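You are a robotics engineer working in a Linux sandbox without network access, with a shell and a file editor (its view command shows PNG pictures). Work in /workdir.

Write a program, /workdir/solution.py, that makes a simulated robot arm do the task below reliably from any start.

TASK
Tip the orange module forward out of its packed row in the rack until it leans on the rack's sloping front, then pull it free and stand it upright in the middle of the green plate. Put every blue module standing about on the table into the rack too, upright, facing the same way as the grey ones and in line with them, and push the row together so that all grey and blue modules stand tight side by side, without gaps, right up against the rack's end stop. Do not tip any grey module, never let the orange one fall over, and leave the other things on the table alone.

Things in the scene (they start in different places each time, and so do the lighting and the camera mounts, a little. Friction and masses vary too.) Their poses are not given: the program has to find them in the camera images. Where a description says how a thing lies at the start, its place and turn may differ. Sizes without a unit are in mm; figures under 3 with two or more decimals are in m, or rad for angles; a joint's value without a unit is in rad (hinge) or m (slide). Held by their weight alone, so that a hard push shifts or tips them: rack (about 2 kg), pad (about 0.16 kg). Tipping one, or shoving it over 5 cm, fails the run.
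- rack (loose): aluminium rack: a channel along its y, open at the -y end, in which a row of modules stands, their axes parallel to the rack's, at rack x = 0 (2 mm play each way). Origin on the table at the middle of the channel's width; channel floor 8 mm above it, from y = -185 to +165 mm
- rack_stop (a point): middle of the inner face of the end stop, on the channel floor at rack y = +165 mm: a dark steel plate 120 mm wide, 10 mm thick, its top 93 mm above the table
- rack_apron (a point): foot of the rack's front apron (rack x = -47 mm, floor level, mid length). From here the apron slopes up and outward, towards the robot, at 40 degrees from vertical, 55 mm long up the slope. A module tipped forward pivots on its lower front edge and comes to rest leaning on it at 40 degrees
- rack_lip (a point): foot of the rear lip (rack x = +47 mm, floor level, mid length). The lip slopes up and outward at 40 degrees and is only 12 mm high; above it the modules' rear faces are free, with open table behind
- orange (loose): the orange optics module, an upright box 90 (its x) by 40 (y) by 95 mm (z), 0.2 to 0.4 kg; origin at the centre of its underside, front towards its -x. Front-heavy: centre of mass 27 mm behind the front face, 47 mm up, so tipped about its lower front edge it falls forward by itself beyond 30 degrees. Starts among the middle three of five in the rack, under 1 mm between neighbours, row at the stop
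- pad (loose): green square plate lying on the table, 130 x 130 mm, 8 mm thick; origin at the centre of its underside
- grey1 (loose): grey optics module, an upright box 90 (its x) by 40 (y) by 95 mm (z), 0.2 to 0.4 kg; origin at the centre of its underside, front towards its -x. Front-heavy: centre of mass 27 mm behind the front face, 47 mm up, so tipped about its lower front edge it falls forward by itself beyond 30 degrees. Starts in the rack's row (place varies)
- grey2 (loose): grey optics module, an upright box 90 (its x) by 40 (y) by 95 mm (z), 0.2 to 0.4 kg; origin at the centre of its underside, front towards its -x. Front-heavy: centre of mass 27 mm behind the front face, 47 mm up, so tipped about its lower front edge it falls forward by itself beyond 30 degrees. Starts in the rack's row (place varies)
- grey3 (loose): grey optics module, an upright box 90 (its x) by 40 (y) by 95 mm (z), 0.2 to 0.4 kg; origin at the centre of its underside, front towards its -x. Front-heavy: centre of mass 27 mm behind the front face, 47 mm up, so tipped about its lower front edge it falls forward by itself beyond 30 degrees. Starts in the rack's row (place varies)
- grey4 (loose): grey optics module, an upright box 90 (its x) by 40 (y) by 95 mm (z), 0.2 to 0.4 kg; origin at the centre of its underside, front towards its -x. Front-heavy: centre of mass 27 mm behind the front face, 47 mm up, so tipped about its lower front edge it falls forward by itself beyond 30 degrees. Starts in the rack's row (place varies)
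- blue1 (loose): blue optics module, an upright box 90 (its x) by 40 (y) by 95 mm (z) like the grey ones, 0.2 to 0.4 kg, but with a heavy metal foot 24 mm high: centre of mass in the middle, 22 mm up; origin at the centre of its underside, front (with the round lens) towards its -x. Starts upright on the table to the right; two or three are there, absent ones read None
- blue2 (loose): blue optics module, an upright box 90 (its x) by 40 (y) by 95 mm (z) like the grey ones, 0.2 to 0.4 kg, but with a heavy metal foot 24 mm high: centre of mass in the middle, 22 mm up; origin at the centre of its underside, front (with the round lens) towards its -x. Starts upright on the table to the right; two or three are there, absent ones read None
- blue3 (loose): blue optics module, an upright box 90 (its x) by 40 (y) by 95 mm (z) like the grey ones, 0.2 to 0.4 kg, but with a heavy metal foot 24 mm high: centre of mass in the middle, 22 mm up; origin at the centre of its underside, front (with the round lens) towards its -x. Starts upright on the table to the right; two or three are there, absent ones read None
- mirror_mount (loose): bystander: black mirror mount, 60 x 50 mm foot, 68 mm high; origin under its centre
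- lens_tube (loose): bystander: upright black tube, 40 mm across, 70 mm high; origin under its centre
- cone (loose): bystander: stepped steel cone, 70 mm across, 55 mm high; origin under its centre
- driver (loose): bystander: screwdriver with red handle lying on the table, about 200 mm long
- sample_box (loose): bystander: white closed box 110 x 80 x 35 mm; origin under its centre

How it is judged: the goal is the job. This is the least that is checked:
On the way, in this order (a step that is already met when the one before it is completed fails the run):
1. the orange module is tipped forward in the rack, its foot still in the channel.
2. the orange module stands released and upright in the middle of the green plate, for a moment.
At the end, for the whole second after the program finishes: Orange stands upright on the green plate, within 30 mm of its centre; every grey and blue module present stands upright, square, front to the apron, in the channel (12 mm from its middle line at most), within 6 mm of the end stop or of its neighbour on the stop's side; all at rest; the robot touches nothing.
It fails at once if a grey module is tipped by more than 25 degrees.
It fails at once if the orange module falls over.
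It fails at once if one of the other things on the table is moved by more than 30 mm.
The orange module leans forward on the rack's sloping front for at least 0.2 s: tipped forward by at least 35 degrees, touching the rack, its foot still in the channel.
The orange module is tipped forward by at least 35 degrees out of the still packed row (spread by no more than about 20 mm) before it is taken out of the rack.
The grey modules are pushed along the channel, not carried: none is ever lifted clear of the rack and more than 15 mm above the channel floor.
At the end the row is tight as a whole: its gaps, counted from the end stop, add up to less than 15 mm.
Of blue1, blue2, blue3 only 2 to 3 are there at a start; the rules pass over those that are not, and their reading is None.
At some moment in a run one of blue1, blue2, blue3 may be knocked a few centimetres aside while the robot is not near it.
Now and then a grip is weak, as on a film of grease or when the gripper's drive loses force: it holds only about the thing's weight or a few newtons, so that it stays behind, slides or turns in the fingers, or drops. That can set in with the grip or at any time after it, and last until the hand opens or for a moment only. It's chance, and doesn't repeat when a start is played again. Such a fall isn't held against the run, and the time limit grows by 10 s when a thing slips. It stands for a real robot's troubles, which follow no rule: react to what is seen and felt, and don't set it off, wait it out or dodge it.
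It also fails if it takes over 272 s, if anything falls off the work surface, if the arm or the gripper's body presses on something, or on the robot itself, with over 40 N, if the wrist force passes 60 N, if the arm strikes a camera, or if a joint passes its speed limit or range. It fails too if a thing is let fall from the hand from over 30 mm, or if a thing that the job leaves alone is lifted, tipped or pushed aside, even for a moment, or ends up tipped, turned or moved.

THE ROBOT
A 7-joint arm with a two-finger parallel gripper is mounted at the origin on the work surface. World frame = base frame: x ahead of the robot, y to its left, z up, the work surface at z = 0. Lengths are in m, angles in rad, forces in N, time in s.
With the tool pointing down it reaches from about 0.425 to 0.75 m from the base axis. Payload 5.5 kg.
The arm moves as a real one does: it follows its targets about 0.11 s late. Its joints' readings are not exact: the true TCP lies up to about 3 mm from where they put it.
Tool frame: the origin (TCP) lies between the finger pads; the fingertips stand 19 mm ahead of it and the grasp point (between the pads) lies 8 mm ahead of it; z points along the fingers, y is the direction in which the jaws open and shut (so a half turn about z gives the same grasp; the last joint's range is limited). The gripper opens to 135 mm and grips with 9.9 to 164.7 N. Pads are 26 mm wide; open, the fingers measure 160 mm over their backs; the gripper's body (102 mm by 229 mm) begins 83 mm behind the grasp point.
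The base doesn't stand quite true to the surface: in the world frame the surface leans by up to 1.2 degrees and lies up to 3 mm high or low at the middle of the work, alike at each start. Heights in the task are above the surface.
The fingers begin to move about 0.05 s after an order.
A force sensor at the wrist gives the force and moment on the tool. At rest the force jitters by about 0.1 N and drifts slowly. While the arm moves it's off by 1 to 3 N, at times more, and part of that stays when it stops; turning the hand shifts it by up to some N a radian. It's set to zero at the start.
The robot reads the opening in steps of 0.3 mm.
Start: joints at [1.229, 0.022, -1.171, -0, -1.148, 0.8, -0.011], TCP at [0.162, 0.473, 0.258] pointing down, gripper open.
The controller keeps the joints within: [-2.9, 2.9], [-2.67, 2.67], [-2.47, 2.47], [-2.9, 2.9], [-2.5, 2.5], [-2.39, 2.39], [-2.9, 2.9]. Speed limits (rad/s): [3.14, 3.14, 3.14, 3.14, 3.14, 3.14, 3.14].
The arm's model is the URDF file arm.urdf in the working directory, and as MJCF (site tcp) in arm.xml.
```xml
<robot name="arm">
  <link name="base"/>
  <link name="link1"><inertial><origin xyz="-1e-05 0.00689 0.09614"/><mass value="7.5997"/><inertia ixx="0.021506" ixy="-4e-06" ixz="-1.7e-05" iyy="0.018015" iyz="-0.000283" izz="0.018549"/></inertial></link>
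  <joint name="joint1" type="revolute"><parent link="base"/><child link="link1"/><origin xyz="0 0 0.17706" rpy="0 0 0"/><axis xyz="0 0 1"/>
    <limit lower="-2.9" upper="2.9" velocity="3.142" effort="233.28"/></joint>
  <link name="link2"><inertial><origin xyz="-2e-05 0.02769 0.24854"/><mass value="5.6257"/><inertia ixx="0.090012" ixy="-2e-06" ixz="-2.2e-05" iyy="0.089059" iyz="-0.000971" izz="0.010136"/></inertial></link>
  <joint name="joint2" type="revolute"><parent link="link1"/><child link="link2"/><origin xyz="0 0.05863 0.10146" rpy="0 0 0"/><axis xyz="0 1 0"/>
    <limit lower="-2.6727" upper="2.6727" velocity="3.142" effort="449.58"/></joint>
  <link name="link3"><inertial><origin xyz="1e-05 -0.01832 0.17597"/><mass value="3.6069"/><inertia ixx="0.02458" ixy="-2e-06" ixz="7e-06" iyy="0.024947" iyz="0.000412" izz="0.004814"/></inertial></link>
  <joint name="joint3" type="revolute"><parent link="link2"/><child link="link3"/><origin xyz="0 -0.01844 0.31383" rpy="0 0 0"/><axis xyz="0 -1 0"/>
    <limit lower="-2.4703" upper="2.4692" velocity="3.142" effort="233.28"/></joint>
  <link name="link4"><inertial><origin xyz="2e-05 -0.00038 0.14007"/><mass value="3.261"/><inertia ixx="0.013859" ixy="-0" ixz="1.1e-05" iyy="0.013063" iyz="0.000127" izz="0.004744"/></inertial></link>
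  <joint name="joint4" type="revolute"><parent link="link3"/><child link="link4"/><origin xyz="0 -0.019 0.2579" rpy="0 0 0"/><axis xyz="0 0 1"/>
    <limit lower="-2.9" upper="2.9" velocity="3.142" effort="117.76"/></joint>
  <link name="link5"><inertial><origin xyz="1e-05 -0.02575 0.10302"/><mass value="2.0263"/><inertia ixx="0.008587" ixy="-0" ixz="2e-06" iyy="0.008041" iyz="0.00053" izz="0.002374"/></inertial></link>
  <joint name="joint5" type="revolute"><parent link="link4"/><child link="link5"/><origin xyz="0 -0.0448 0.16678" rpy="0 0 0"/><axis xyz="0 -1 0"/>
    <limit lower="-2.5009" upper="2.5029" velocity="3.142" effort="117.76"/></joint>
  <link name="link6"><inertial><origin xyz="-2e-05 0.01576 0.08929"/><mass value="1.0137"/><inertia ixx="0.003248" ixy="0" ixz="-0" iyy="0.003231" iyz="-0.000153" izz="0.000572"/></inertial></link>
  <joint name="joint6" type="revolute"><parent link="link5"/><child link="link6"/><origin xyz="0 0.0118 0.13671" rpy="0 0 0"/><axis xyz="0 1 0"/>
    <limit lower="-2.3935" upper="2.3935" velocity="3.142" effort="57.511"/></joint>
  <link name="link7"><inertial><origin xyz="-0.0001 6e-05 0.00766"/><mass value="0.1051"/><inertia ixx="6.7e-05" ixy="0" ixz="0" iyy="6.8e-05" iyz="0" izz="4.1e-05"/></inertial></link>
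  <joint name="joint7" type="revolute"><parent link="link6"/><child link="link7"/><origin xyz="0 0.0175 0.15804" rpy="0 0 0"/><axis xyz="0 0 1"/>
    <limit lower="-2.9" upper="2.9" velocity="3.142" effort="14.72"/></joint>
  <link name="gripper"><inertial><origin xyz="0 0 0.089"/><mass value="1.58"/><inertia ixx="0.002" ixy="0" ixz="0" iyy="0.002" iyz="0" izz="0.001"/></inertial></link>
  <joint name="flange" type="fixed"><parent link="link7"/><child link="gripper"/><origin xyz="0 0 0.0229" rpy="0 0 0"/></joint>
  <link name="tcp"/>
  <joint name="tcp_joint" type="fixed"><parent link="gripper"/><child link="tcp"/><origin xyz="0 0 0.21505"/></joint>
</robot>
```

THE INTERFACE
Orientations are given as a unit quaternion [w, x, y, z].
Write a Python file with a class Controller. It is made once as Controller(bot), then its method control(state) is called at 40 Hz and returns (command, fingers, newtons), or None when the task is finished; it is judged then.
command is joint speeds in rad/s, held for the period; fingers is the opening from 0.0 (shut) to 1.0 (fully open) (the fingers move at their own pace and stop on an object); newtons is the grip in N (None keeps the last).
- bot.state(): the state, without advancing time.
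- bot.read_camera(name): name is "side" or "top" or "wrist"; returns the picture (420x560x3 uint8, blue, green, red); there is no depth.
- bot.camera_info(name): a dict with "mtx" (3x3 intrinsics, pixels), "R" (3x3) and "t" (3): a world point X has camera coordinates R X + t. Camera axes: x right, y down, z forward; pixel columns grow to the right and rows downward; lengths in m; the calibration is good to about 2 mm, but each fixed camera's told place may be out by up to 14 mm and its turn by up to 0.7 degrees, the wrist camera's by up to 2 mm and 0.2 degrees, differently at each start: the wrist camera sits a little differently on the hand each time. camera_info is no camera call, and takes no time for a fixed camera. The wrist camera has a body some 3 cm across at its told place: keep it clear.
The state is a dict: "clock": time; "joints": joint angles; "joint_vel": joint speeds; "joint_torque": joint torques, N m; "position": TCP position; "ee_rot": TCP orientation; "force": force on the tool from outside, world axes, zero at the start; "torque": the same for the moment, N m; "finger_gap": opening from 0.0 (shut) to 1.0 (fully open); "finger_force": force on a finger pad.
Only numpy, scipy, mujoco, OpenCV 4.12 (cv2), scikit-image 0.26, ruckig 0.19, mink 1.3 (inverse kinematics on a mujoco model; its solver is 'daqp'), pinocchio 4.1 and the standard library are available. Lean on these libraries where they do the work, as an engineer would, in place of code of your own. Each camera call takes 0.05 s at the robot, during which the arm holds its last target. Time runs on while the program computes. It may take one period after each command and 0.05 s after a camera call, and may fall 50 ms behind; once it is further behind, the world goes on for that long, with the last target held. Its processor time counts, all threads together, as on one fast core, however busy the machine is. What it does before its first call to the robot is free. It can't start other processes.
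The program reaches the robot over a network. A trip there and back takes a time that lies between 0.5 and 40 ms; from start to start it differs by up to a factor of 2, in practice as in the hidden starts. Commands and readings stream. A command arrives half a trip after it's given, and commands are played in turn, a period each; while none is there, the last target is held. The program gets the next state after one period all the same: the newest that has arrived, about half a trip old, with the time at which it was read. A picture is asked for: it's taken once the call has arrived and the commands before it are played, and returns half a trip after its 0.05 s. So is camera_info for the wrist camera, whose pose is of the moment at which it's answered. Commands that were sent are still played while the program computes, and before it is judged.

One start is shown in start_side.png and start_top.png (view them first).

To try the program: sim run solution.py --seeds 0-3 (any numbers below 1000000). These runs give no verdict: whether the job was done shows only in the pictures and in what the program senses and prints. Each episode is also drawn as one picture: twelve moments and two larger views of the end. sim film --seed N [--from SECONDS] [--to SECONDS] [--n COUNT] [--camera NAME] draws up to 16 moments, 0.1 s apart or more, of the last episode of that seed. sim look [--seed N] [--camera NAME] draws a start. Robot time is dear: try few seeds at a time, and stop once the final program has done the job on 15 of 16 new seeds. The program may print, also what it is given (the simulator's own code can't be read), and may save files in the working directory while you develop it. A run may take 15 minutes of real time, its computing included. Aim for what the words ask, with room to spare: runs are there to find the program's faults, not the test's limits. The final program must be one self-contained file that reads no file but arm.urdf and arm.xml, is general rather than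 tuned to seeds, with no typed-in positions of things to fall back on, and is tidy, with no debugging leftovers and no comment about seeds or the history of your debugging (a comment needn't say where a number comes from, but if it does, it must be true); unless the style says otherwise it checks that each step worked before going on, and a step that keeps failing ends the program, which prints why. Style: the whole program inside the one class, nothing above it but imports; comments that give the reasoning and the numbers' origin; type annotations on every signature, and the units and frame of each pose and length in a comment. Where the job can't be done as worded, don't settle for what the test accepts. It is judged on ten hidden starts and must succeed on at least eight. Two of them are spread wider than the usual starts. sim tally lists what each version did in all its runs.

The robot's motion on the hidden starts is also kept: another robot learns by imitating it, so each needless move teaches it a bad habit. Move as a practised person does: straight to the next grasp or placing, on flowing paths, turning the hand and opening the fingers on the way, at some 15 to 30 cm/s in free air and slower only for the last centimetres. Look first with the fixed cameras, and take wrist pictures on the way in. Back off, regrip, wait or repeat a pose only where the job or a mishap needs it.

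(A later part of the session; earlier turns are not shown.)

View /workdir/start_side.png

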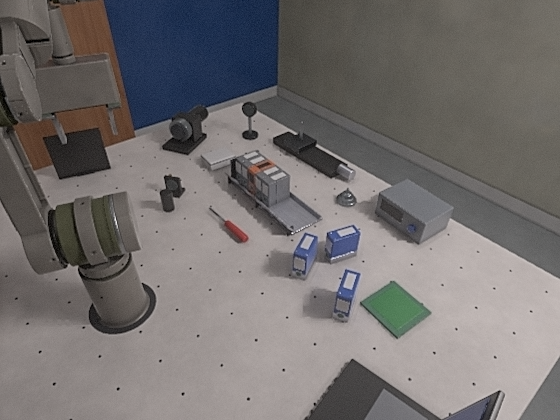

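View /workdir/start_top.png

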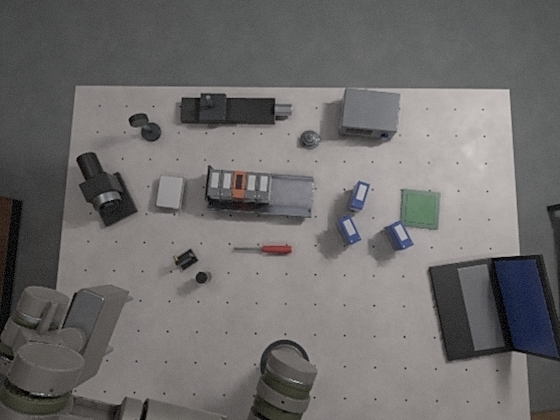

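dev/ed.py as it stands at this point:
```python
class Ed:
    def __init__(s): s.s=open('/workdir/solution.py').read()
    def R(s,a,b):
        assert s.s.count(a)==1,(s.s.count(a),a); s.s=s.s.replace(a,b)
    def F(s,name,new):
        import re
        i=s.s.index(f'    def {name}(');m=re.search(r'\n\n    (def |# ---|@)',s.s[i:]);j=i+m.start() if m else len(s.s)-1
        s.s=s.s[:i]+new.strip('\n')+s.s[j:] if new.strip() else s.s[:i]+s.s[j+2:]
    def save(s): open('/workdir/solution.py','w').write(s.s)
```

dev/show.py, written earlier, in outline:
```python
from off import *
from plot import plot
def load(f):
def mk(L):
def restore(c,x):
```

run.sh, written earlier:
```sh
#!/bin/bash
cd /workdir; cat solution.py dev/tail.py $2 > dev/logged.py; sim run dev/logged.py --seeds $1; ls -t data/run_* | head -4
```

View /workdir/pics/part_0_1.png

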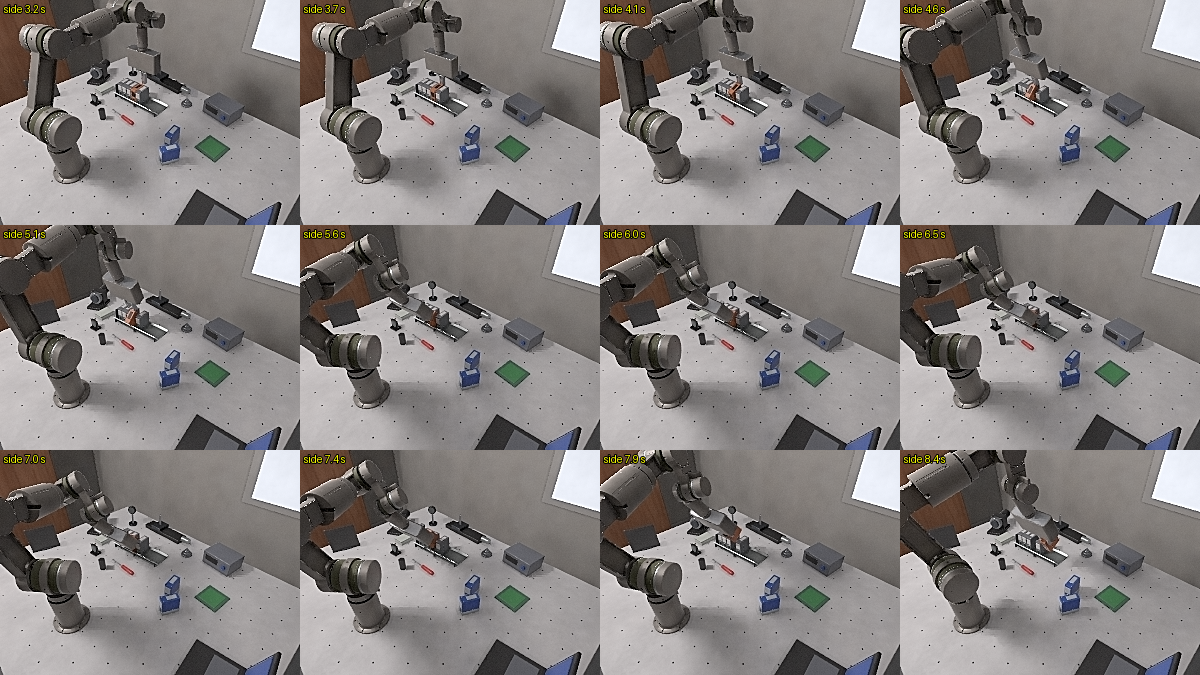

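```bash
cd /workdir; cat > dev/e4.py <<'E'
from ed import Ed
e=Ed();R=e.R;F=e.F
R("turned > np.radians(8)","turned > np.radians(12)")
R("self._slot(slot - 0.003), afloat)","self._slot(slot - 0.002), afloat)")
R("in any case 4 mm past","in any case 7 mm past")
R("self._feel(along, 0.007, 0.007)","self._feel(along, 0.009, 0.008)")
R("slid = np.linalg.norm((in_hand - self.in_hand)[:3, 3])","slid = np.linalg.norm(((in_hand - self.in_hand) @ [0, 0, self.SIZE[2] / 2, 1]))")
e.save()
E
python dev/e4.py; dev/run.sh 3,5,12,13
```

```text
seed 3: ran (38.53 s, 0.06 s of it while the program computed)
  peaks (forces smoothed over 0.04 s; joint_speed as a share of its limit): {'wrist_N': 19.99, 'joint_speed': 0.63}
  printed:
    orange leans by 43 degrees
    orange has slipped by 15 mm in the fingers
    orange stands 4 mm off the plate's centre
    blue1 stands -3.4 mm short of its place, stop felt: True
    blue3 stands -1.1 mm short of its place, stop felt: True
    blue2 stands 0.7 mm short of its place, stop felt: True
    Done: the orange module is on the plate and the row is tight.
seed 5: ran (39.29 s, 0.05 s of it while the program computed)
  peaks (forces smoothed over 0.04 s; joint_speed as a share of its limit): {'wrist_N': 9.2, 'joint_speed': 0.58}
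  printed:
    orange leans by 44 degrees
    orange stands 1 mm off the plate's centre
    blue2 stands -2.9 mm short of its place, stop felt: True
    blue3 stands -0.8 mm short of its place, stop felt: True
    blue1 stands 0.0 mm short of its place, stop felt: True
    Done: the orange module is on the plate and the row is tight.
seed 12: stopped at 127.29 s: the program stopped with an error, or used up its computing time (127.29 s, 2.52 s of it while the program computed)
  peaks (forces smoothed over 0.04 s; joint_speed as a share of its limit): {'wrist_N': 21.31, 'joint_speed': 0.65}
  printed:
    Traceback (most recent call last):
      File "/workdir/dev/logged.py", line 1128, in control
        t=_tm.process_time(); r=super().control(st); r=s._inject(r)
                                ~~~~~~~~~~~~~~~^^^^
      File "/workdir/dev/logged.py", line 135, in control
        next(self.job)
        ~~~~^^^^^^^^^^
      File "/workdir/dev/logged.py", line 170, in _job
        yield from self._fetch(name)
      File "/workdir/dev/logged.py", line 205, in _fetch
        yield from self._sight(name)
      File "/workdir/dev/logged.py", line 245, in _sight
        seen = self._standing(self._look("wrist"), self._colour(name), expected[:3, 3], 0.2)
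                              ~~~~~~~~~~^^^^^^^^^
      File "/workdir/dev/logged.py", line 1124, in _look
        s._w(('pic',n,s._im,s._sts[-2],s._sts[-1],sys._getframe(1).f_code.co_name,dict(modules={k:p.copy() for k,p in s.modules.items()},row=None if s.row is None else s.row.copy(),in_hand=s.in_hand.copy(),held=None if s.held is None else s.held.name,plate=s.plate.copy(),end=s.end,top_shift=s.top_shift.copy()))); return v
        ~~~~^^^^^^^^^^^^^^^^^^^^^^^^^^^^^^^^^^^^^^^^^^^^^^^^^^^^^^^^^^^^^^^^^^^^^^^^^^^^^^^^^^^^^^^^^^^^^^^^^^^^^^^^^^^^^^^^^^^^^^^^^^^^^^^^^^^^^^^^^^^^^^^^^^^^^^^^^^^^^^^^^^^^^^^^^^^^^^^^^^^^^^^^^^^^^^^^^^^^^^^^^^^^^^^^^^^^^^^^^^^^^^^^^^^^^^^^^^^^^^^^^^^^^^^^^^^^^^^^^^^^^^^^^^^^^^^^^^^^^^^^^^^^^^^^^^^^^^^^^^^^^
      File "/workdir/dev/logged.py", line 1120, in _w
        def _w(s,x): _pk.dump(x,s._f); s._f.flush()
                     ~~~~~~~~^^^^^^^^
    OSError: [Errno 27] File too large
    orange leans by 41 degrees
    orange has slipped by 16 mm in the fingers
    orange stands 3 mm off the plate's centre
    blue3 stands -1.3 mm short of its place, stop felt: True
    21.3 s, blue1: it is not standing where it was last seen
    blue1 stands 0.2 mm short of its place, stop felt: True
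    blue2 stands 0.4 mm short of its place, stop felt: True
    41.0 s, orange: it is not standing where it was last seen
    orange stands 1 mm off the plate's centre
    orange stands 2 mm off the plate's centre
    orange stands 1 mm off the plate's centre
    orange stands 1 mm off the plate's centre
    orange stands 2 mm off the plate's centre
    orange stands 1 mm off the plate's centre
    orange stands 2 mm off the plate's centre
    orange stands 2 mm off the plate's centre
    orange stands 2 mm off the plate's centre
    orange stands 1 mm off the plate's centre
    orange stands 1 mm off the plate's centre
    orange stands 3 mm off the plate's centre
    orange stands 1 mm off the plate's centre
seed 13: ran (38.24 s)
  peaks (forces smoothed over 0.04 s; joint_speed as a share of its limit): {'wrist_N': 15.09, 'joint_speed': 0.62}
  printed:
    orange leans by 44 degrees
    orange stands 2 mm off the plate's centre
    blue1 stands -3.0 mm short of its place, stop felt: True
    blue2 stands -1.0 mm short of its place, stop felt: True
    blue3 stands -0.5 mm short of its place, stop felt: True
    Done: the orange module is on the plate and the row is tight.
seed 3 drawn, picture: /workdir/pics/film_10_3.png
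seed 5 drawn, picture: /workdir/pics/film_10_5.png
seed 12 drawn, picture: /workdir/pics/film_10_12.png
seed 13 drawn, picture: /workdir/pics/film_10_13.png
4 run
data/run_1799218235407951326.pkl
data/run_1799218235830465721.pkl
data/run_1799218235419001115.pkl
data/run_1799218235722460048.pkl
```

```bash
cd /workdir; ls -la data; cat > dev/t4.py <<'E'
from show import *
ims=[]
for k,f in list(enumerate(files()))[int(sys.argv[1]):]:
    L=load(f);c=mk(L);print(k,f,[x for x in L if x[0]=='tick'][-1][1]['clock'])
    P=[]
    for x in L:
        if x[0]=='pic': P.append([x,[]])
        if x[0]=='fit': P[-1][1].append(x)
    for x,fits in P:
        if x[5]=='_stand' and x[4]['clock']<15:
            v=restore(c,x);best=max(fits,key=lambda f:f[3][1]);print([round(f[3][1],2) for f in fits]);
            for p in (v.tool@c.in_hand,fits[0][3][0],best[3][0]): print('  ',desc(p))
            ims.append(overlay(c,v,x[2],[('orange',best[3][0])],2)[300:,350:900])
cv2.imwrite('dev/a.png',np.hstack(ims))
E
python dev/t4.py 3
```

View /workdir/dev/a.png

```text
total 158188
drwxr-xr-x 2 agent agent     4096 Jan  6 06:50 .
drwxr-xr-x 5 agent agent     4096 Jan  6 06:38 ..
-rw-r--r-- 1 agent agent  2118583 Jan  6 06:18 p0_1799216317285740725.pkl
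-rw-r--r-- 1 agent agent  2118583 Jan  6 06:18 p0_1799216317480136253.pkl
-rw-r--r-- 1 agent agent 12485785 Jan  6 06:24 p1.pkl
-rw-r--r-- 1 agent agent  6032751 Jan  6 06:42 run_1799217708502528642.pkl
-rw-r--r-- 1 agent agent 19020918 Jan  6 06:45 run_1799217805134623162.pkl
-rw-r--r-- 1 agent agent 10974782 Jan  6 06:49 run_1799218082520227829.pkl
-rw-r--r-- 1 agent agent 67108864 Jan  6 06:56 run_1799218235407951326.pkl
-rw-r--r-- 1 agent agent 14050360 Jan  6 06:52 run_1799218235419001115.pkl
-rw-r--r-- 1 agent agent 14026402 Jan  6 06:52 run_1799218235722460048.pkl
-rw-r--r-- 1 agent agent 14014397 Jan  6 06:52 run_1799218235830465721.pkl
3 /workdir/data/run_1799218235407951326.pkl 127.1917
[np.float64(0.63), np.float64(0.6), np.float64(0.74), 0.0, np.float64(1.0)]
   [ 556.2 -340.9  131.   -13.1    3.5]
   [ 555.8 -339.8  136.2  -13.2    6. ]
   [ 583.8 -346.   143.6  -13.2   21.9]
4 /workdir/data/run_1799218235419001115.pkl 37.925
[np.float64(0.8)]
   [ 565.6 -379.6  134.9  -15.1    3.8]
   [ 565.8 -379.2  129.1  -15.     3.1]
   [ 565.8 -379.2  129.1  -15.     3.1]
5 /workdir/data/run_1799218235722460048.pkl 37.15
[np.float64(0.6), np.float64(0.9), np.float64(0.5), np.float64(0.58), np.float64(0.52)]
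   [ 575.7 -354.7  128.5  -10.8    3.5]
   [ 573.9 -353.7  125.4  -10.8    3.3]
   [ 598.3 -358.7  143.   -10.8   19.9]
6 /workdir/data/run_1799218235830465721.pkl 36.8667
[np.float64(0.8)]
   [ 508.1 -324.6  130.   -16.     3.4]
   [ 508.  -323.   125.5  -16.     3.4]
   [ 508.  -323.   125.5  -16.     3.4]
```

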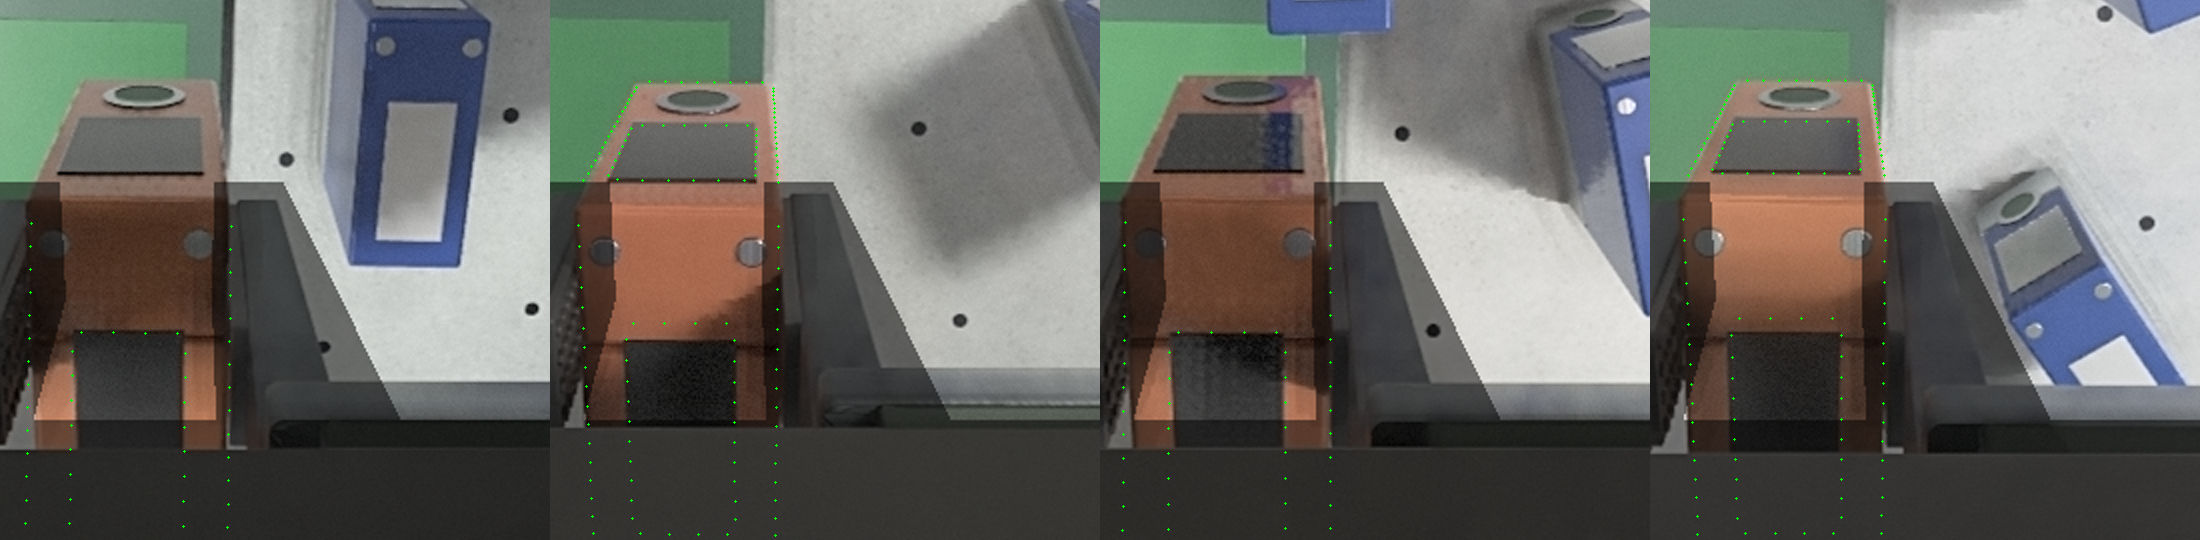

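```bash
cd /workdir; cat > dev/t5.py <<'E'
from show import *
l,p=pickle.load(open('data/p1.pkl','rb'));d={x['tag']:x for x in p}
c=Controller(Bot(d['w0']['c'],{'wrist':d['w0']['info'],'top':d['t0']['info']}))
def rect(v,im,pose,x):
    P=np.linalg.inv(v.camera)[:3]@pose@np.array([[0,0,x],[-1/8e3,0,.025],[0,-1/8e3,.1],[0,0,1]])
    o=cv2.warpPerspective(im,v.mtx@P,(400,840),flags=cv2.WARP_INVERSE_MAP|cv2.INTER_CUBIC)
    for i in range(40,400,80): cv2.line(o,(i,0),(i,840),(0,255,255))
    for i in range(0,840,80): cv2.line(o,(0,i),(400,i),(0,255,255))
    return o
ims=[]
for tag,col,a in(('mov1','orange',[.62,.12,.008]),('mov1','grey',[.625,.159,.008]),('pad','blue',[.637,-.179,0])):
    e=d[tag];v=view(c,'wrist',e['im'],e['a'],e['b'])
    p=c._standing(v,col,np.array(a),.08)[0] if col!='grey' else c._labelled(v,c._pose(a,[0,0,-.14]),.06)[0]
    ims.append(rect(v,e['im'],p,-.045))
L=load(files()[3]);c=mk(L);P=[x for x in L if x[0]=='pic'];print([(x[5],round(x[4]['clock'],1)) for x in P[:26]])
x=P[4];v=restore(c,x);o=c.outlines['orange'];c.outlines['orange']=o[~((abs(o[:,0,0]+.045)<1e-5))]
p,m=c._fit(v,'orange',c.plate,'upright',14);print(desc(p),m);ims.append(rect(v,x[2],p,-.045));c.outlines['orange']=o
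B=[x for x in P if 20<x[4]['clock']<24][-2:]+[x for x in P if 39<x[4]['clock']<41.2][-1:]+[x for x in P if x[5]=='_review'][:1]
print([x[5] for x in B]);print({k:desc(p) for k,p in B[0][6]['modules'].items()},{k:desc(p) for k,p in P[22][6]['modules'].items()})
cv2.imwrite('dev/a.png',np.vstack([np.hstack(ims+[np.zeros((840,640,3),np.uint8)]),np.hstack([x[2] for x in B])]))
x=B[-1];v=restore(c,x);print(c._labels(v,'orange',c.plate[:3,3],.1),[desc(p) for p in c._standing(v,'orange',c.plate[:3,3],.1)],desc(c.plate))
cv2.imwrite('dev/b.png',cv2.resize(x[2][150:230,350:450],None,fx=8,fy=8,interpolation=cv2.INTER_CUBIC))
E
python dev/t5.py
```

View /workdir/dev/a.png

View /workdir/dev/b.png

```text
[('_survey', 0.1), ('_tip', 2.3), ('_enter_slanted', 5.6), ('_stand', 9.8), ('_release', 11.2), ('_sight', 12.9), ('_seat', 16.2), ('_seat', 17.2), ('_release', 19.8), ('_sight', 21.4), ('_search', 22.2), ('_sight', 23.0), ('_seat', 25.8), ('_seat', 26.7), ('_release', 28.4), ('_sight', 30.5), ('_seat', 33.9), ('_seat', 34.9), ('_release', 36.6), ('_review', 37.7), ('_search', 39.8), ('_sight', 41.0), ('_search', 41.9), ('_sight', 42.6), ('_stand', 44.7), ('_release', 46.6)]
[ 558.8 -387.7   13.8  -14.2    0. ] 0.8666666666666667
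['_search', '_sight', '_sight', '_review']
{'orange': array([ 558.8, -387.7,   13.8,  -14.2,    0. ]), 'blue1': array([ 395.9, -151.7,    0.2,    8.3,    0. ]), 'blue2': array([ 341.4, -317.2,   -0.4,  -29.8,    0. ]), 'blue3': array([514.9,  80.3,   9.9,  -5.6,   0. ])} {'orange': array([ 533.4, -383.3,    7.3,  -14.2,    1.4]), 'blue1': array([510.6,  40.5,   9.6,  -5.5,   0. ]), 'blue2': array([506.9,   0.6,   9. ,  -5.5,   0. ]), 'blue3': array([514.9,  80.3,   9.9,  -5.6,   0. ])}
[(array([ 0.5343, -0.3818,  0.103 ]), np.float64(2.8706458400784394))] [array([ 527.6, -380.2,    7.1,  -16.5,    0. ])] [ 559.5 -385.     8.   -14.     0. ]
```

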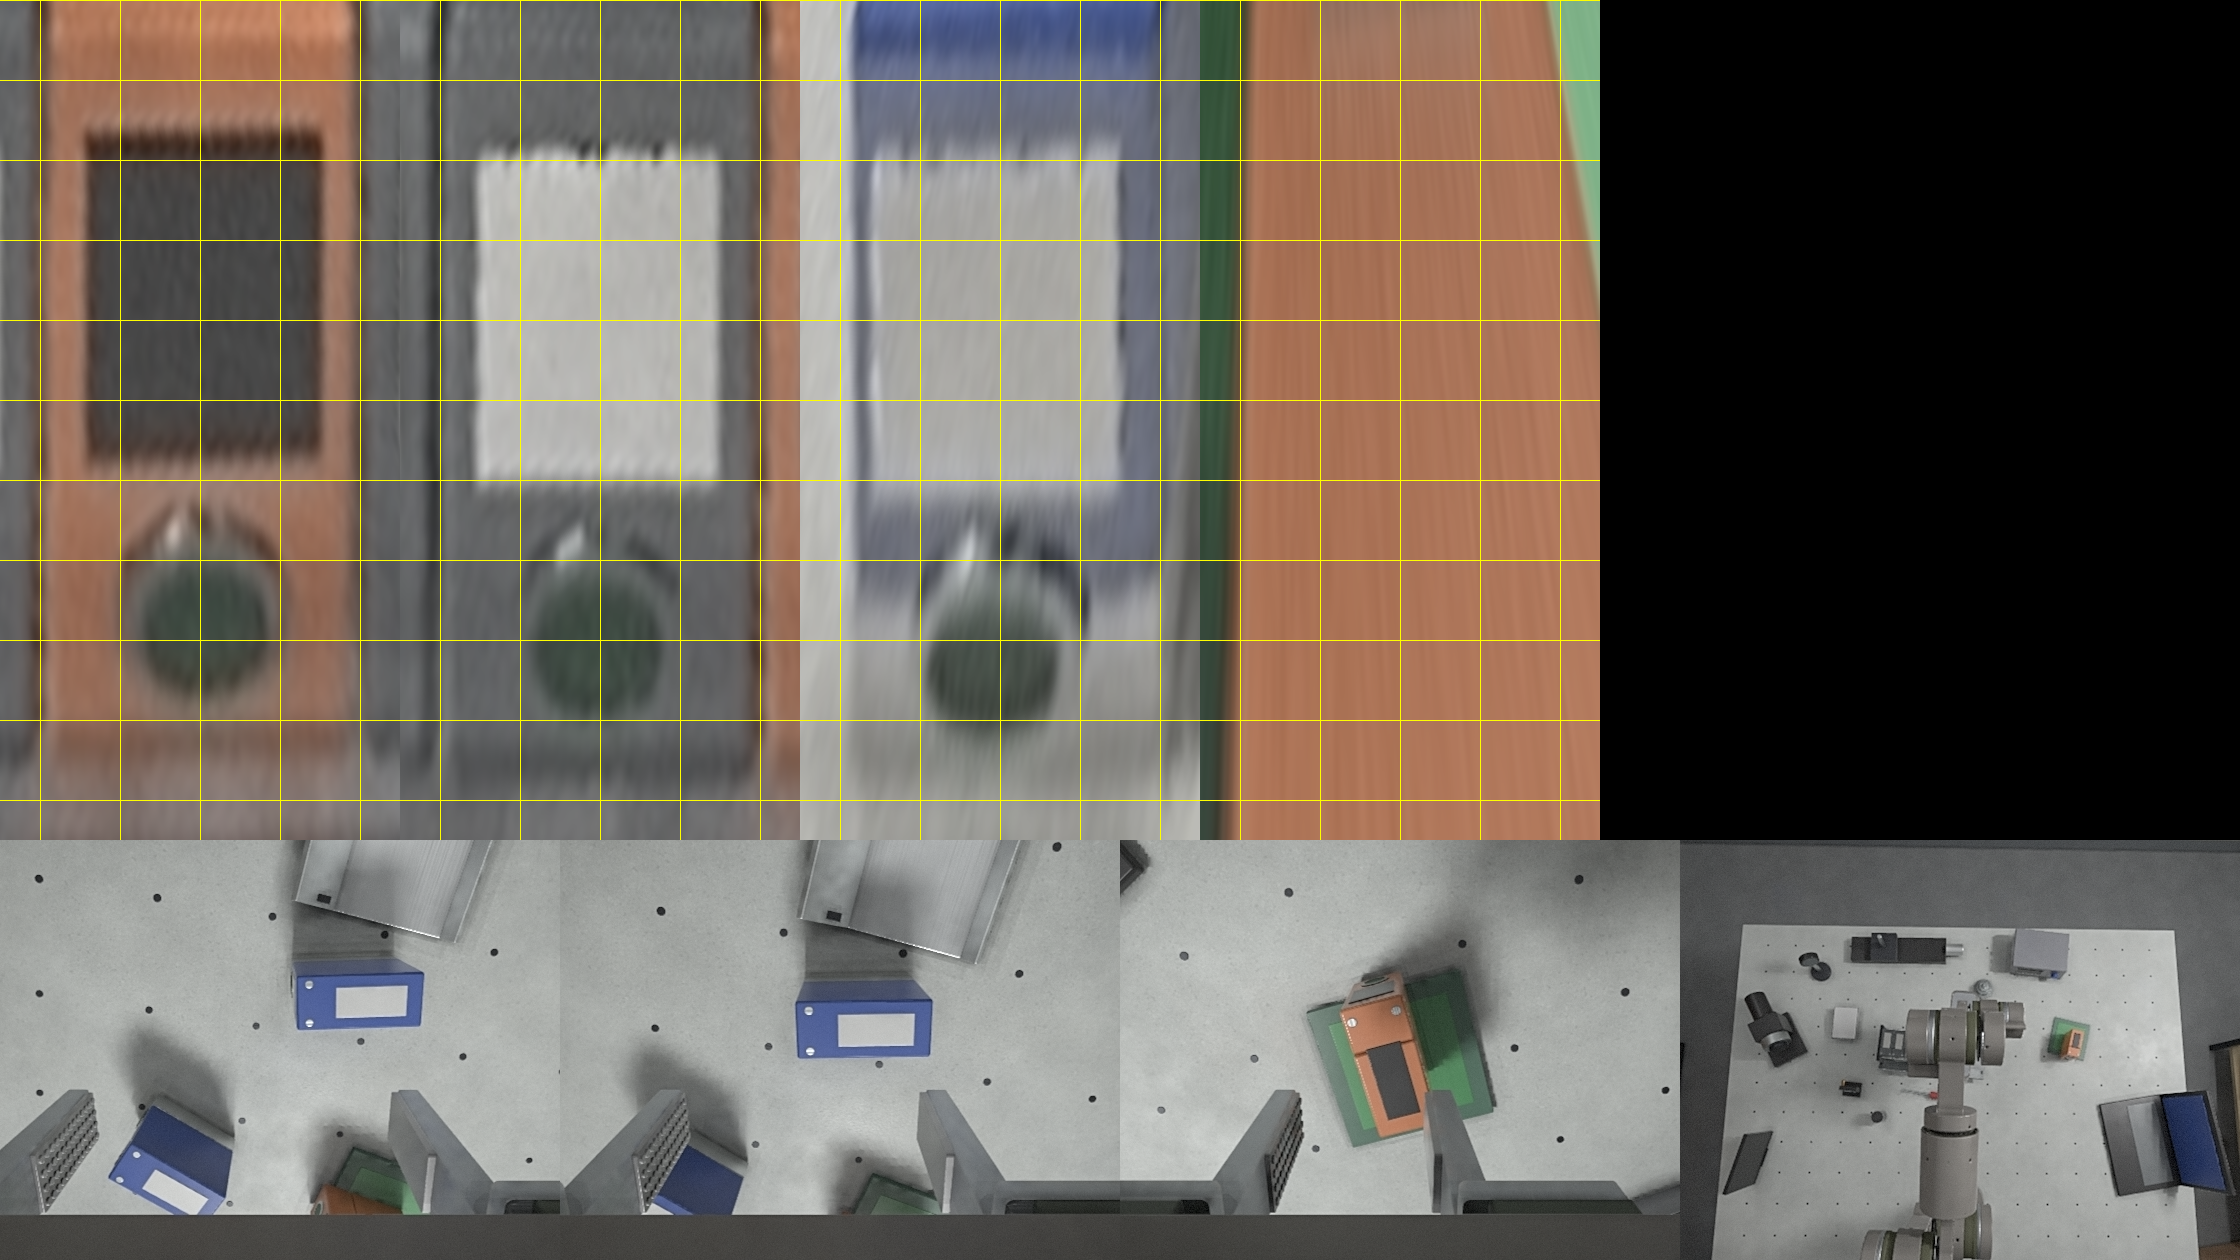

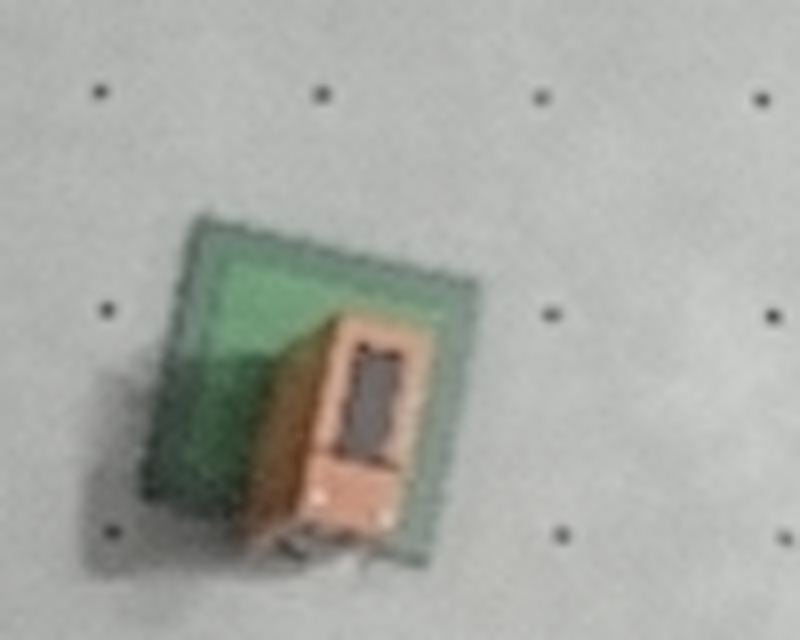

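```bash
cd /workdir; cat > dev/e5.py <<'E'
from ed import Ed
e=Ed();R=e.R;F=e.F
R("[[-0.045, 0, 0.068], [0, 0, 0.020]","[[-0.0453, 0, 0.062], [0, 0, 0.020]")
R("usable[360:]","usable[356:]")
R('''            normals = tangents[:, ::-1] * [1, -1] / np.linalg.norm(tangents, axis=1, keepdims=True)
''','''            length = np.linalg.norm(tangents, axis=1)  # an edge seen end-on counts for little
            normals = tangents[:, ::-1] * [1, -1] / length[:, None]
''')
R("match = np.sum(edge & (np.abs(offsets) < 1.5)) / seen.sum()","match = length[edge & (np.abs(offsets) < 1.5)].sum() / length[seen].sum()")
R("weighted = jacobian.T / (1","weighted = jacobian.T * (length / length.max())[edge] / (1")
R('''        contrast = view.contrast[colour]
        mask = np.uint8(contrast > max(self.COLOURED, 0.3 * contrast.max())) & view.usable
''','''        # Relative to the brightness, so that parts in shadow count too.
        mask = np.uint8(view.contrast[colour] > 0.2 * view.contrast["bright"] + 7) & view.usable
''')
R('"green": green - np.maximum(red, blue)}','"green": (green - np.maximum(red, blue)) / (green + 20)}')
R("mask = np.uint8(plan > 0.62 * np.nanmax(plan, initial=15))  # the rim is a third as green","mask = np.uint8(plan > 0.65 * np.nanmax(plan, initial=0.1))  # the rim is under half as green")
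F('_fit_held','')
F('_read_held','''
    def _read_held(self, view: Controller.View, name: str) -> None:
        """Measures how the module sits in the fingers. If it is not as it was gripped,
        tries the ways in which it can slide and turn between flat pads."""
        colour, mask = self._colour(name), self._mask(view, name)
        score, seen = self._best_fit(view, colour, mask, [view.tool @ self.in_hand], "held")
        if score < 1.6:
            guesses = [view.tool @ self._pose([x, 0, z], [0, turn, 0]) @ self.in_hand
                       for x, z, turn in itertools.product(np.linspace(-0.024, 0.024, 7),
                                                           np.linspace(-0.012, 0.036, 5),
                                                           np.radians(np.linspace(-50, 50, 11)))]
            guesses.sort(key=lambda pose: -self._overlap(mask, self._draw(view, colour, pose)))
            other_score, other = self._best_fit(view, colour, mask, guesses[:6], "held")
            if other_score > score + 0.15:
                score, seen = other_score, other
        if score > 1.3:
            in_hand = np.linalg.inv(view.tool) @ seen
            slid = np.linalg.norm((in_hand - self.in_hand) @ [0, 0, self.SIZE[2] / 2, 1])
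            if slid > 0.008:
                print(f"{name} has slipped by {slid * 1e3:.0f} mm in the fingers")
            self.in_hand = in_hand

    def _best_fit(self, view: Controller.View, colour: str, mask: np.ndarray,
                  guesses: list[np.ndarray], freedom: str) -> tuple[float, np.ndarray]:
        """Score and pose of the best fit from some guesses. The score adds the share of
        edges matched to the overlap with the colour's mask, so 2 is perfect."""
        fits = [self._fit(view, colour, guess, freedom, 14) for guess in guesses]
        return max(((match + self._overlap(mask, self._draw(view, colour, pose)), pose)
                    for pose, match in fits), key=lambda fit: fit[0])
''')
s=e.s;i=s.index("        best, best_score = None, 1.3");j=s.index("        return best\n",i)
e.s=s[:i]+'''        guesses = [pose for _, pose in sorted(guesses, key=lambda guess: -guess[0])]
        score, pose = self._best_fit(view, colour, blob, guesses[:16], "free")
        return pose if score > 1.3 else None
'''+s[j+len("        return best\n"):]
e.save()
E
python dev/e5.py; cat > dev/t6.py <<'E'
from show import *
ims=[]
for k,f in list(enumerate(files()))[int(sys.argv[1]):]:
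    L=load(f);c=mk(L);print(k,f)
    P=[x for x in L if x[0]=='pic'][:24];prev=None
    for x in P:
        v=restore(c,x);nm=x[6]['held'];t=time.time()
        if x[5]=='_stand' or (x[5]=='_seat' and prev!='_seat'):
            col=c._colour(nm);m=c._mask(v,nm);g=v.tool@c.in_hand;p,ma=c._fit(v,col,g,'held',14);d=c._draw(v,col,p)
            print(' ',x[5],nm,round(ma,2),round(c._overlap(m,d),2),(desc(p)-desc(g)).round(1),end=' ')
            if x[5]=='_stand':
                p0=c.plate.copy();c._read_plate(v);print('plate',(c.plate-p0)[:2,3].round(4)*1e3,np.array(cv2.minAreaRect(c._green(v,p0[:3,3],.13))[1]).round(3),end='')
            print()
            if len(ims)<16 and (k%2 or x[5]=='_stand'): ims.append(cv2.addWeighted(x[2],.6,np.dstack([m*255,d*255,m*255]),.4,0))
        if x[5]=='_release' and prev=='_stand':
            m=c._mask(v,'orange');p,ma=c._fit(v,'orange',c.plate,'upright',14);print('  release',round(ma,2),round(c._overlap(m,c._draw(v,'orange',p)),2),(desc(p)-desc(c.plate)).round(1))
        if x[5]=='_sight' and k==3 and 21<x[4]['clock']<22:
            e=c.modules['blue1'];print(desc(e),c._labels(v,'blue',e[:3,3],.2),[desc(p) for p in c._standing(v,'blue',e[:3,3],.2)]);ims.append(x[2])
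        prev=x[5]
while len(ims)%4: ims.append(ims[0]*0)
cv2.imwrite('dev/a.png',np.vstack([np.hstack(ims[i:i+4]) for i in range(0,len(ims),4)]))
E
python dev/t6.py 2
```

View /workdir/dev/a.png

```text
2 /workdir/data/run_1799218082520227829.pkl
  _stand orange 1.0 0.81 [-0.2 -1.2 -3.   0.  -1.3] plate [ 2.6 -2.8] [0.101 0.1  ]
  release 1.0 0.86 [ 0.8 -0.2 -0.1 -0.1  0. ]
  _seat blue1 1.0 0.97 [-1.5  0.1  0.7  0.  -0.1] 
  _seat blue2 1.0 0.96 [-1.5  1.4  2.2  0.  -0.2] 
3 /workdir/data/run_1799218235407951326.pkl
  _stand orange 0.72 0.58 [ 0.2  0.3  1.7 -0.1  1. ] plate [0. 0.] [0.056 0.128]
  release 0.86 0.36 [-0.7 -2.7  5.7 -0.2  0. ]
  _seat blue3 0.92 0.75 [-0.2  0.   3.2  0.   0.3] 
[ 395.9 -151.7    0.2    8.3    0. ] [] []
  _seat blue1 0.83 0.85 [-0.2  0.5  3.1  0.   0. ] 
  _seat blue2 0.95 0.93 [-0.2  1.   3.8  0.   0.1] 
4 /workdir/data/run_1799218235419001115.pkl
  _stand orange 0.96 0.75 [-1.2  0.9 -1.   0.1 -1.8] plate [ 2.  -1.9] [0.101 0.094]
  release 0.99 0.78 [ 0.4 -0.3 -1.9 -0.5  0. ]
  _seat blue2 0.94 0.97 [0.4 0.3 3.6 0.  0.2] 
  _seat blue3 0.98 0.98 [ 0.3 -2.6  6.1  0.   0.5] 
  _seat blue1 0.97 0.97 [ 0.2 -2.8  4.2  0.   0.3] 
5 /workdir/data/run_1799218235722460048.pkl
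  _stand orange 0.82 0.73 [-3.1  0.7  0.3  0.  -1.4] plate [1. 5.] [0.101 0.081]
  release 0.8 0.43 [-0.5 -4.   2.1  0.3  0. ]
  _seat blue1 0.95 0.98 [ 0.  -0.4  3.2  0.   0.2] 
  _seat blue3 0.95 0.98 [ 0.  -0.1  6.   0.   0.3] 
  _seat blue2 0.94 0.97 [ 0.  -1.2  3.1  0.   0.3] 
6 /workdir/data/run_1799218235830465721.pkl
  _stand orange 1.0 0.82 [-1.3  1.9 -1.2  0.  -1.3] plate [0.7 2.1] [0.102 0.081]
  release 0.99 0.83 [ 0.7 -1.3  0.2 -0.7  0. ]
  _seat blue1 0.93 0.98 [ 1.1 -0.5 -0.8  0.   0.7] 
  _seat blue2 1.0 0.98 [ 1.2 -0.3  1.2  0.   0.3] 
  _seat blue3 0.95 0.98 [ 0.9 -0.7  5.7  0.   0.5]
```

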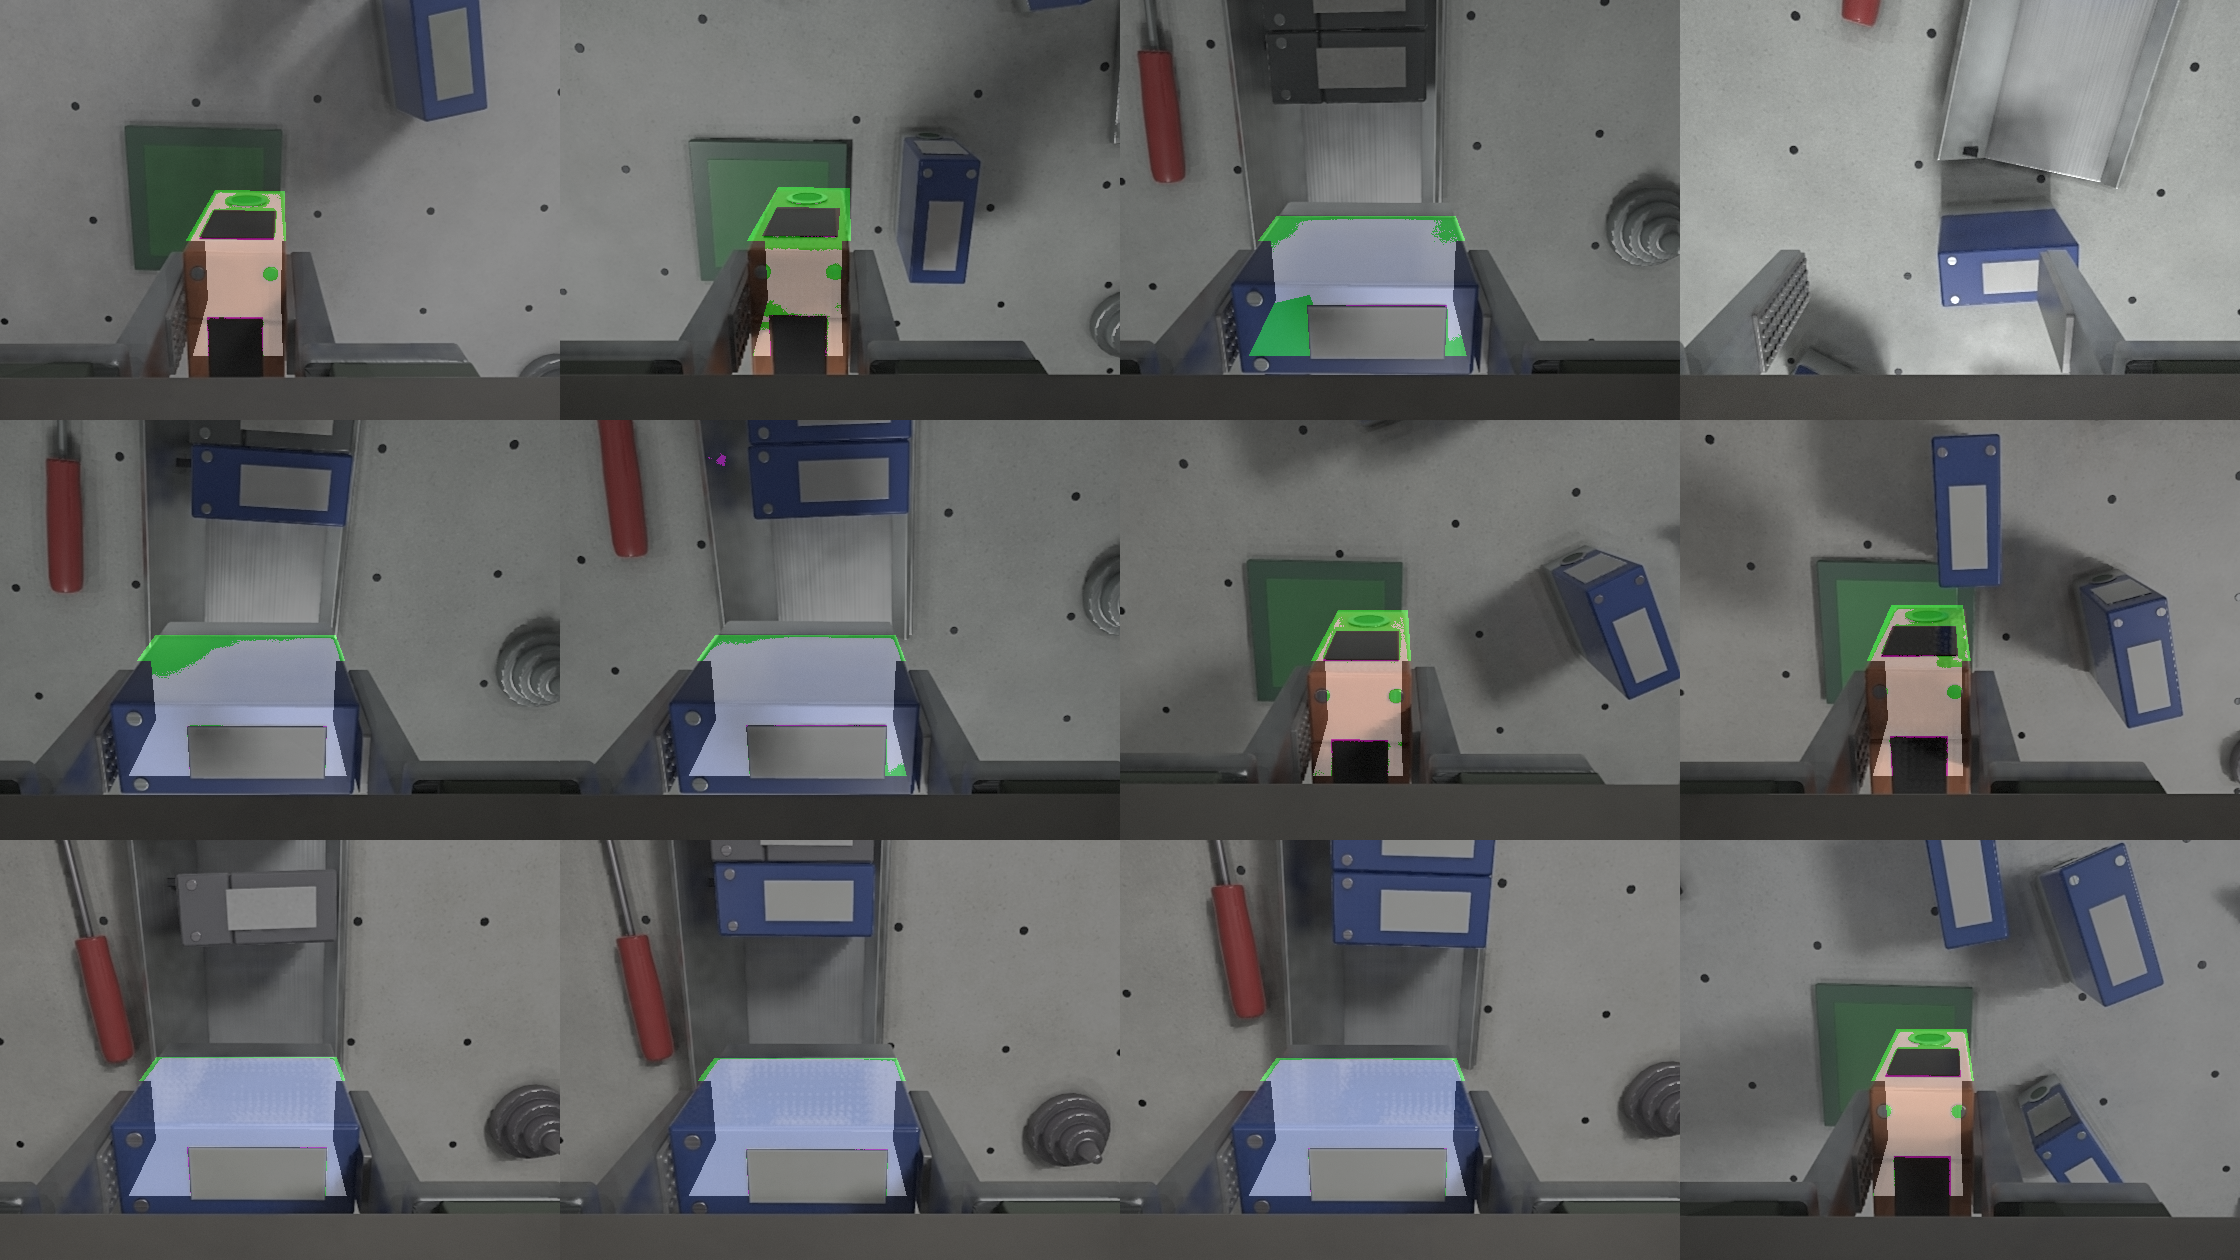

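```bash
cd /workdir; cat > dev/t7.py <<'E'
from show import *
import itertools
for k,f in list(enumerate(files()))[int(sys.argv[1]):]:
    L=load(f);c=mk(L);print(k,f)
    T=[x for x in L if x[0]=='tick' and x[1]['clock']<60]
    G=[(ph,list(g)) for ph,g in itertools.groupby(T,key=lambda x:x[3].replace('/_until','').replace('/_tick','').replace('/_wait',''))]
    Z=lambda x:c._tool(x[1])[2,3]*1e3
    for i,(ph,g) in enumerate(G):
        if ph=='_fetch/_grip': zg=Z(g[-1])
        if ph=='_seat/_go' and i+2<len(G) and G[i+1][0]=='_seat/_feel':
            fe=G[i+1][1];F=np.array([x[1]['force'] for x in g]);FF=np.array([x[1]['force'] for x in fe])
            print(f"  grasp z {zg:.1f} swoop {g[0][2][2]*1e3:.1f} slide {Z(fe[0]):.1f} down {Z(G[i+2][1][-1]):.1f} | slide Fy {np.median(F[-16:,1]):.1f} Fz max {F[:,2].max():.1f} | feel {len(fe)*.025:.2f}s Fy min {FF[:,1].min():.1f} |Fx| {abs(FF[:,0]).max():.1f} Fz {FF[:,2].max():.1f}")
    for x in [x for x in L if x[0]=='pic' and x[5] in('_survey','_stand')][:2]:
        v=restore(c,x);im=x[2].astype(np.float32);cast=np.median(im[::8,::8].reshape(-1,3),axis=0);im*=cast.mean()/cast
        v.contrast['green']=im[...,1]-np.maximum(im[...,0],im[...,2]);pl=c._plan_view(v,'green',np.array([.55,-.35,.008]),.25)
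        for th in(5,7,9):
            m=cv2.morphologyEx(np.uint8(pl>th),cv2.MORPH_OPEN,np.ones((3,3)));r=cv2.minAreaRect(max(cv2.findContours(m,0,2)[0],key=cv2.contourArea));print('   ',x[5],th,np.round(np.r_[r[0],r[1]]*2),end='')
        print()
E
python dev/t7.py 2
```

```text
2 /workdir/data/run_1799218082520227829.pkl
  grasp z 67.1 swoop 76.3 slide 77.5 down 75.4 | slide Fy 0.3 Fz max 4.0 | feel 1.75s Fy min -6.1 |Fx| 2.9 Fz 3.4
  grasp z 65.5 swoop 77.5 slide 75.8 down 75.2 | slide Fy 0.4 Fz max -3.2 | feel 1.25s Fy min -5.3 |Fx| 2.3 Fz 0.0
    _survey 5 [271. 225. 141. 142.]    _survey 7 [270. 224. 136. 137.]    _survey 9 [271. 224. 130. 130.]
    _stand 5 [288. 204. 130. 128.]    _stand 7 [288. 203. 128. 128.]    _stand 9 [287. 203. 126. 125.]
3 /workdir/data/run_1799218235407951326.pkl
  grasp z 68.0 swoop 77.6 slide 78.9 down 76.1 | slide Fy -1.4 Fz max -1.4 | feel 1.33s Fy min -8.4 |Fx| 2.4 Fz 6.1
  grasp z 67.8 swoop 81.0 slide 78.5 down 77.5 | slide Fy -0.2 Fz max -2.6 | feel 1.12s Fy min -8.0 |Fx| 2.7 Fz 0.8
  grasp z 66.4 swoop 79.1 slide 77.4 down 76.8 | slide Fy -0.1 Fz max -1.7 | feel 1.18s Fy min -8.5 |Fx| 2.5 Fz 0.9
    _survey 5 [261. 224. 129. 129.]    _survey 7 [262. 224. 122. 123.]    _survey 9 [262. 224. 117. 118.]
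    _stand 5 [254. 220. 126.  85.]    _stand 7 [257. 215. 107.  85.]    _stand 9 [258. 215. 103.  86.]
4 /workdir/data/run_1799218235419001115.pkl
  grasp z 64.6 swoop 79.1 slide 77.9 down 74.0 | slide Fy -1.3 Fz max -1.8 | feel 1.75s Fy min -9.5 |Fx| 3.0 Fz 2.4
  grasp z 63.0 swoop 76.9 slide 75.2 down 71.6 | slide Fy -1.4 Fz max -2.3 | feel 1.43s Fy min -9.8 |Fx| 2.4 Fz 0.4
  grasp z 64.4 swoop 78.0 slide 75.8 down 73.6 | slide Fy -1.2 Fz max -3.0 | feel 1.23s Fy min -9.0 |Fx| 1.6 Fz 0.1
    _survey 5 [258. 172. 140. 140.]    _survey 7 [258. 171. 133. 131.]    _survey 9 [258. 172. 126. 125.]
    _stand 5 [261. 175. 131. 122.]    _stand 7 [261. 175. 129. 121.]    _stand 9 [261. 175. 128. 120.]
5 /workdir/data/run_1799218235722460048.pkl
  grasp z 66.7 swoop 82.6 slide 80.6 down 76.1 | slide Fy -0.9 Fz max -2.7 | feel 1.95s Fy min -9.6 |Fx| 2.5 Fz -0.5
  grasp z 64.8 swoop 77.8 slide 75.5 down 74.2 | slide Fy -0.8 Fz max -3.6 | feel 1.10s Fy min -7.4 |Fx| 1.8 Fz -0.9
  grasp z 67.2 swoop 84.5 slide 81.3 down 76.7 | slide Fy -0.7 Fz max -4.1 | feel 1.18s Fy min -6.3 |Fx| 2.2 Fz -0.5
    _survey 5 [284. 194. 136. 134.]    _survey 7 [284. 195. 128. 129.]    _survey 9 [285. 195. 123. 123.]
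    _stand 5 [273. 212. 131. 110.]    _stand 7 [272. 213. 131. 107.]    _stand 9 [272. 213. 130. 106.]
6 /workdir/data/run_1799218235830465721.pkl
  grasp z 68.0 swoop 81.9 slide 82.0 down 79.4 | slide Fy -0.3 Fz max -2.2 | feel 1.58s Fy min -7.0 |Fx| 2.3 Fz 5.4
  grasp z 66.8 swoop 80.5 slide 78.4 down 77.8 | slide Fy 0.1 Fz max -2.5 | feel 1.18s Fy min -7.8 |Fx| 1.7 Fz 1.0
  grasp z 65.4 swoop 80.0 slide 77.7 down 75.2 | slide Fy -0.3 Fz max -2.1 | feel 1.12s Fy min -7.4 |Fx| 2.2 Fz 0.9
    _survey 5 [228. 243. 137. 139.]    _survey 7 [228. 242. 129. 130.]    _survey 9 [228. 244. 122. 123.]
    _stand 5 [200. 244. 142. 118.]    _stand 7 [202. 240. 134. 112.]    _stand 9 [202. 240. 132. 111.]
```

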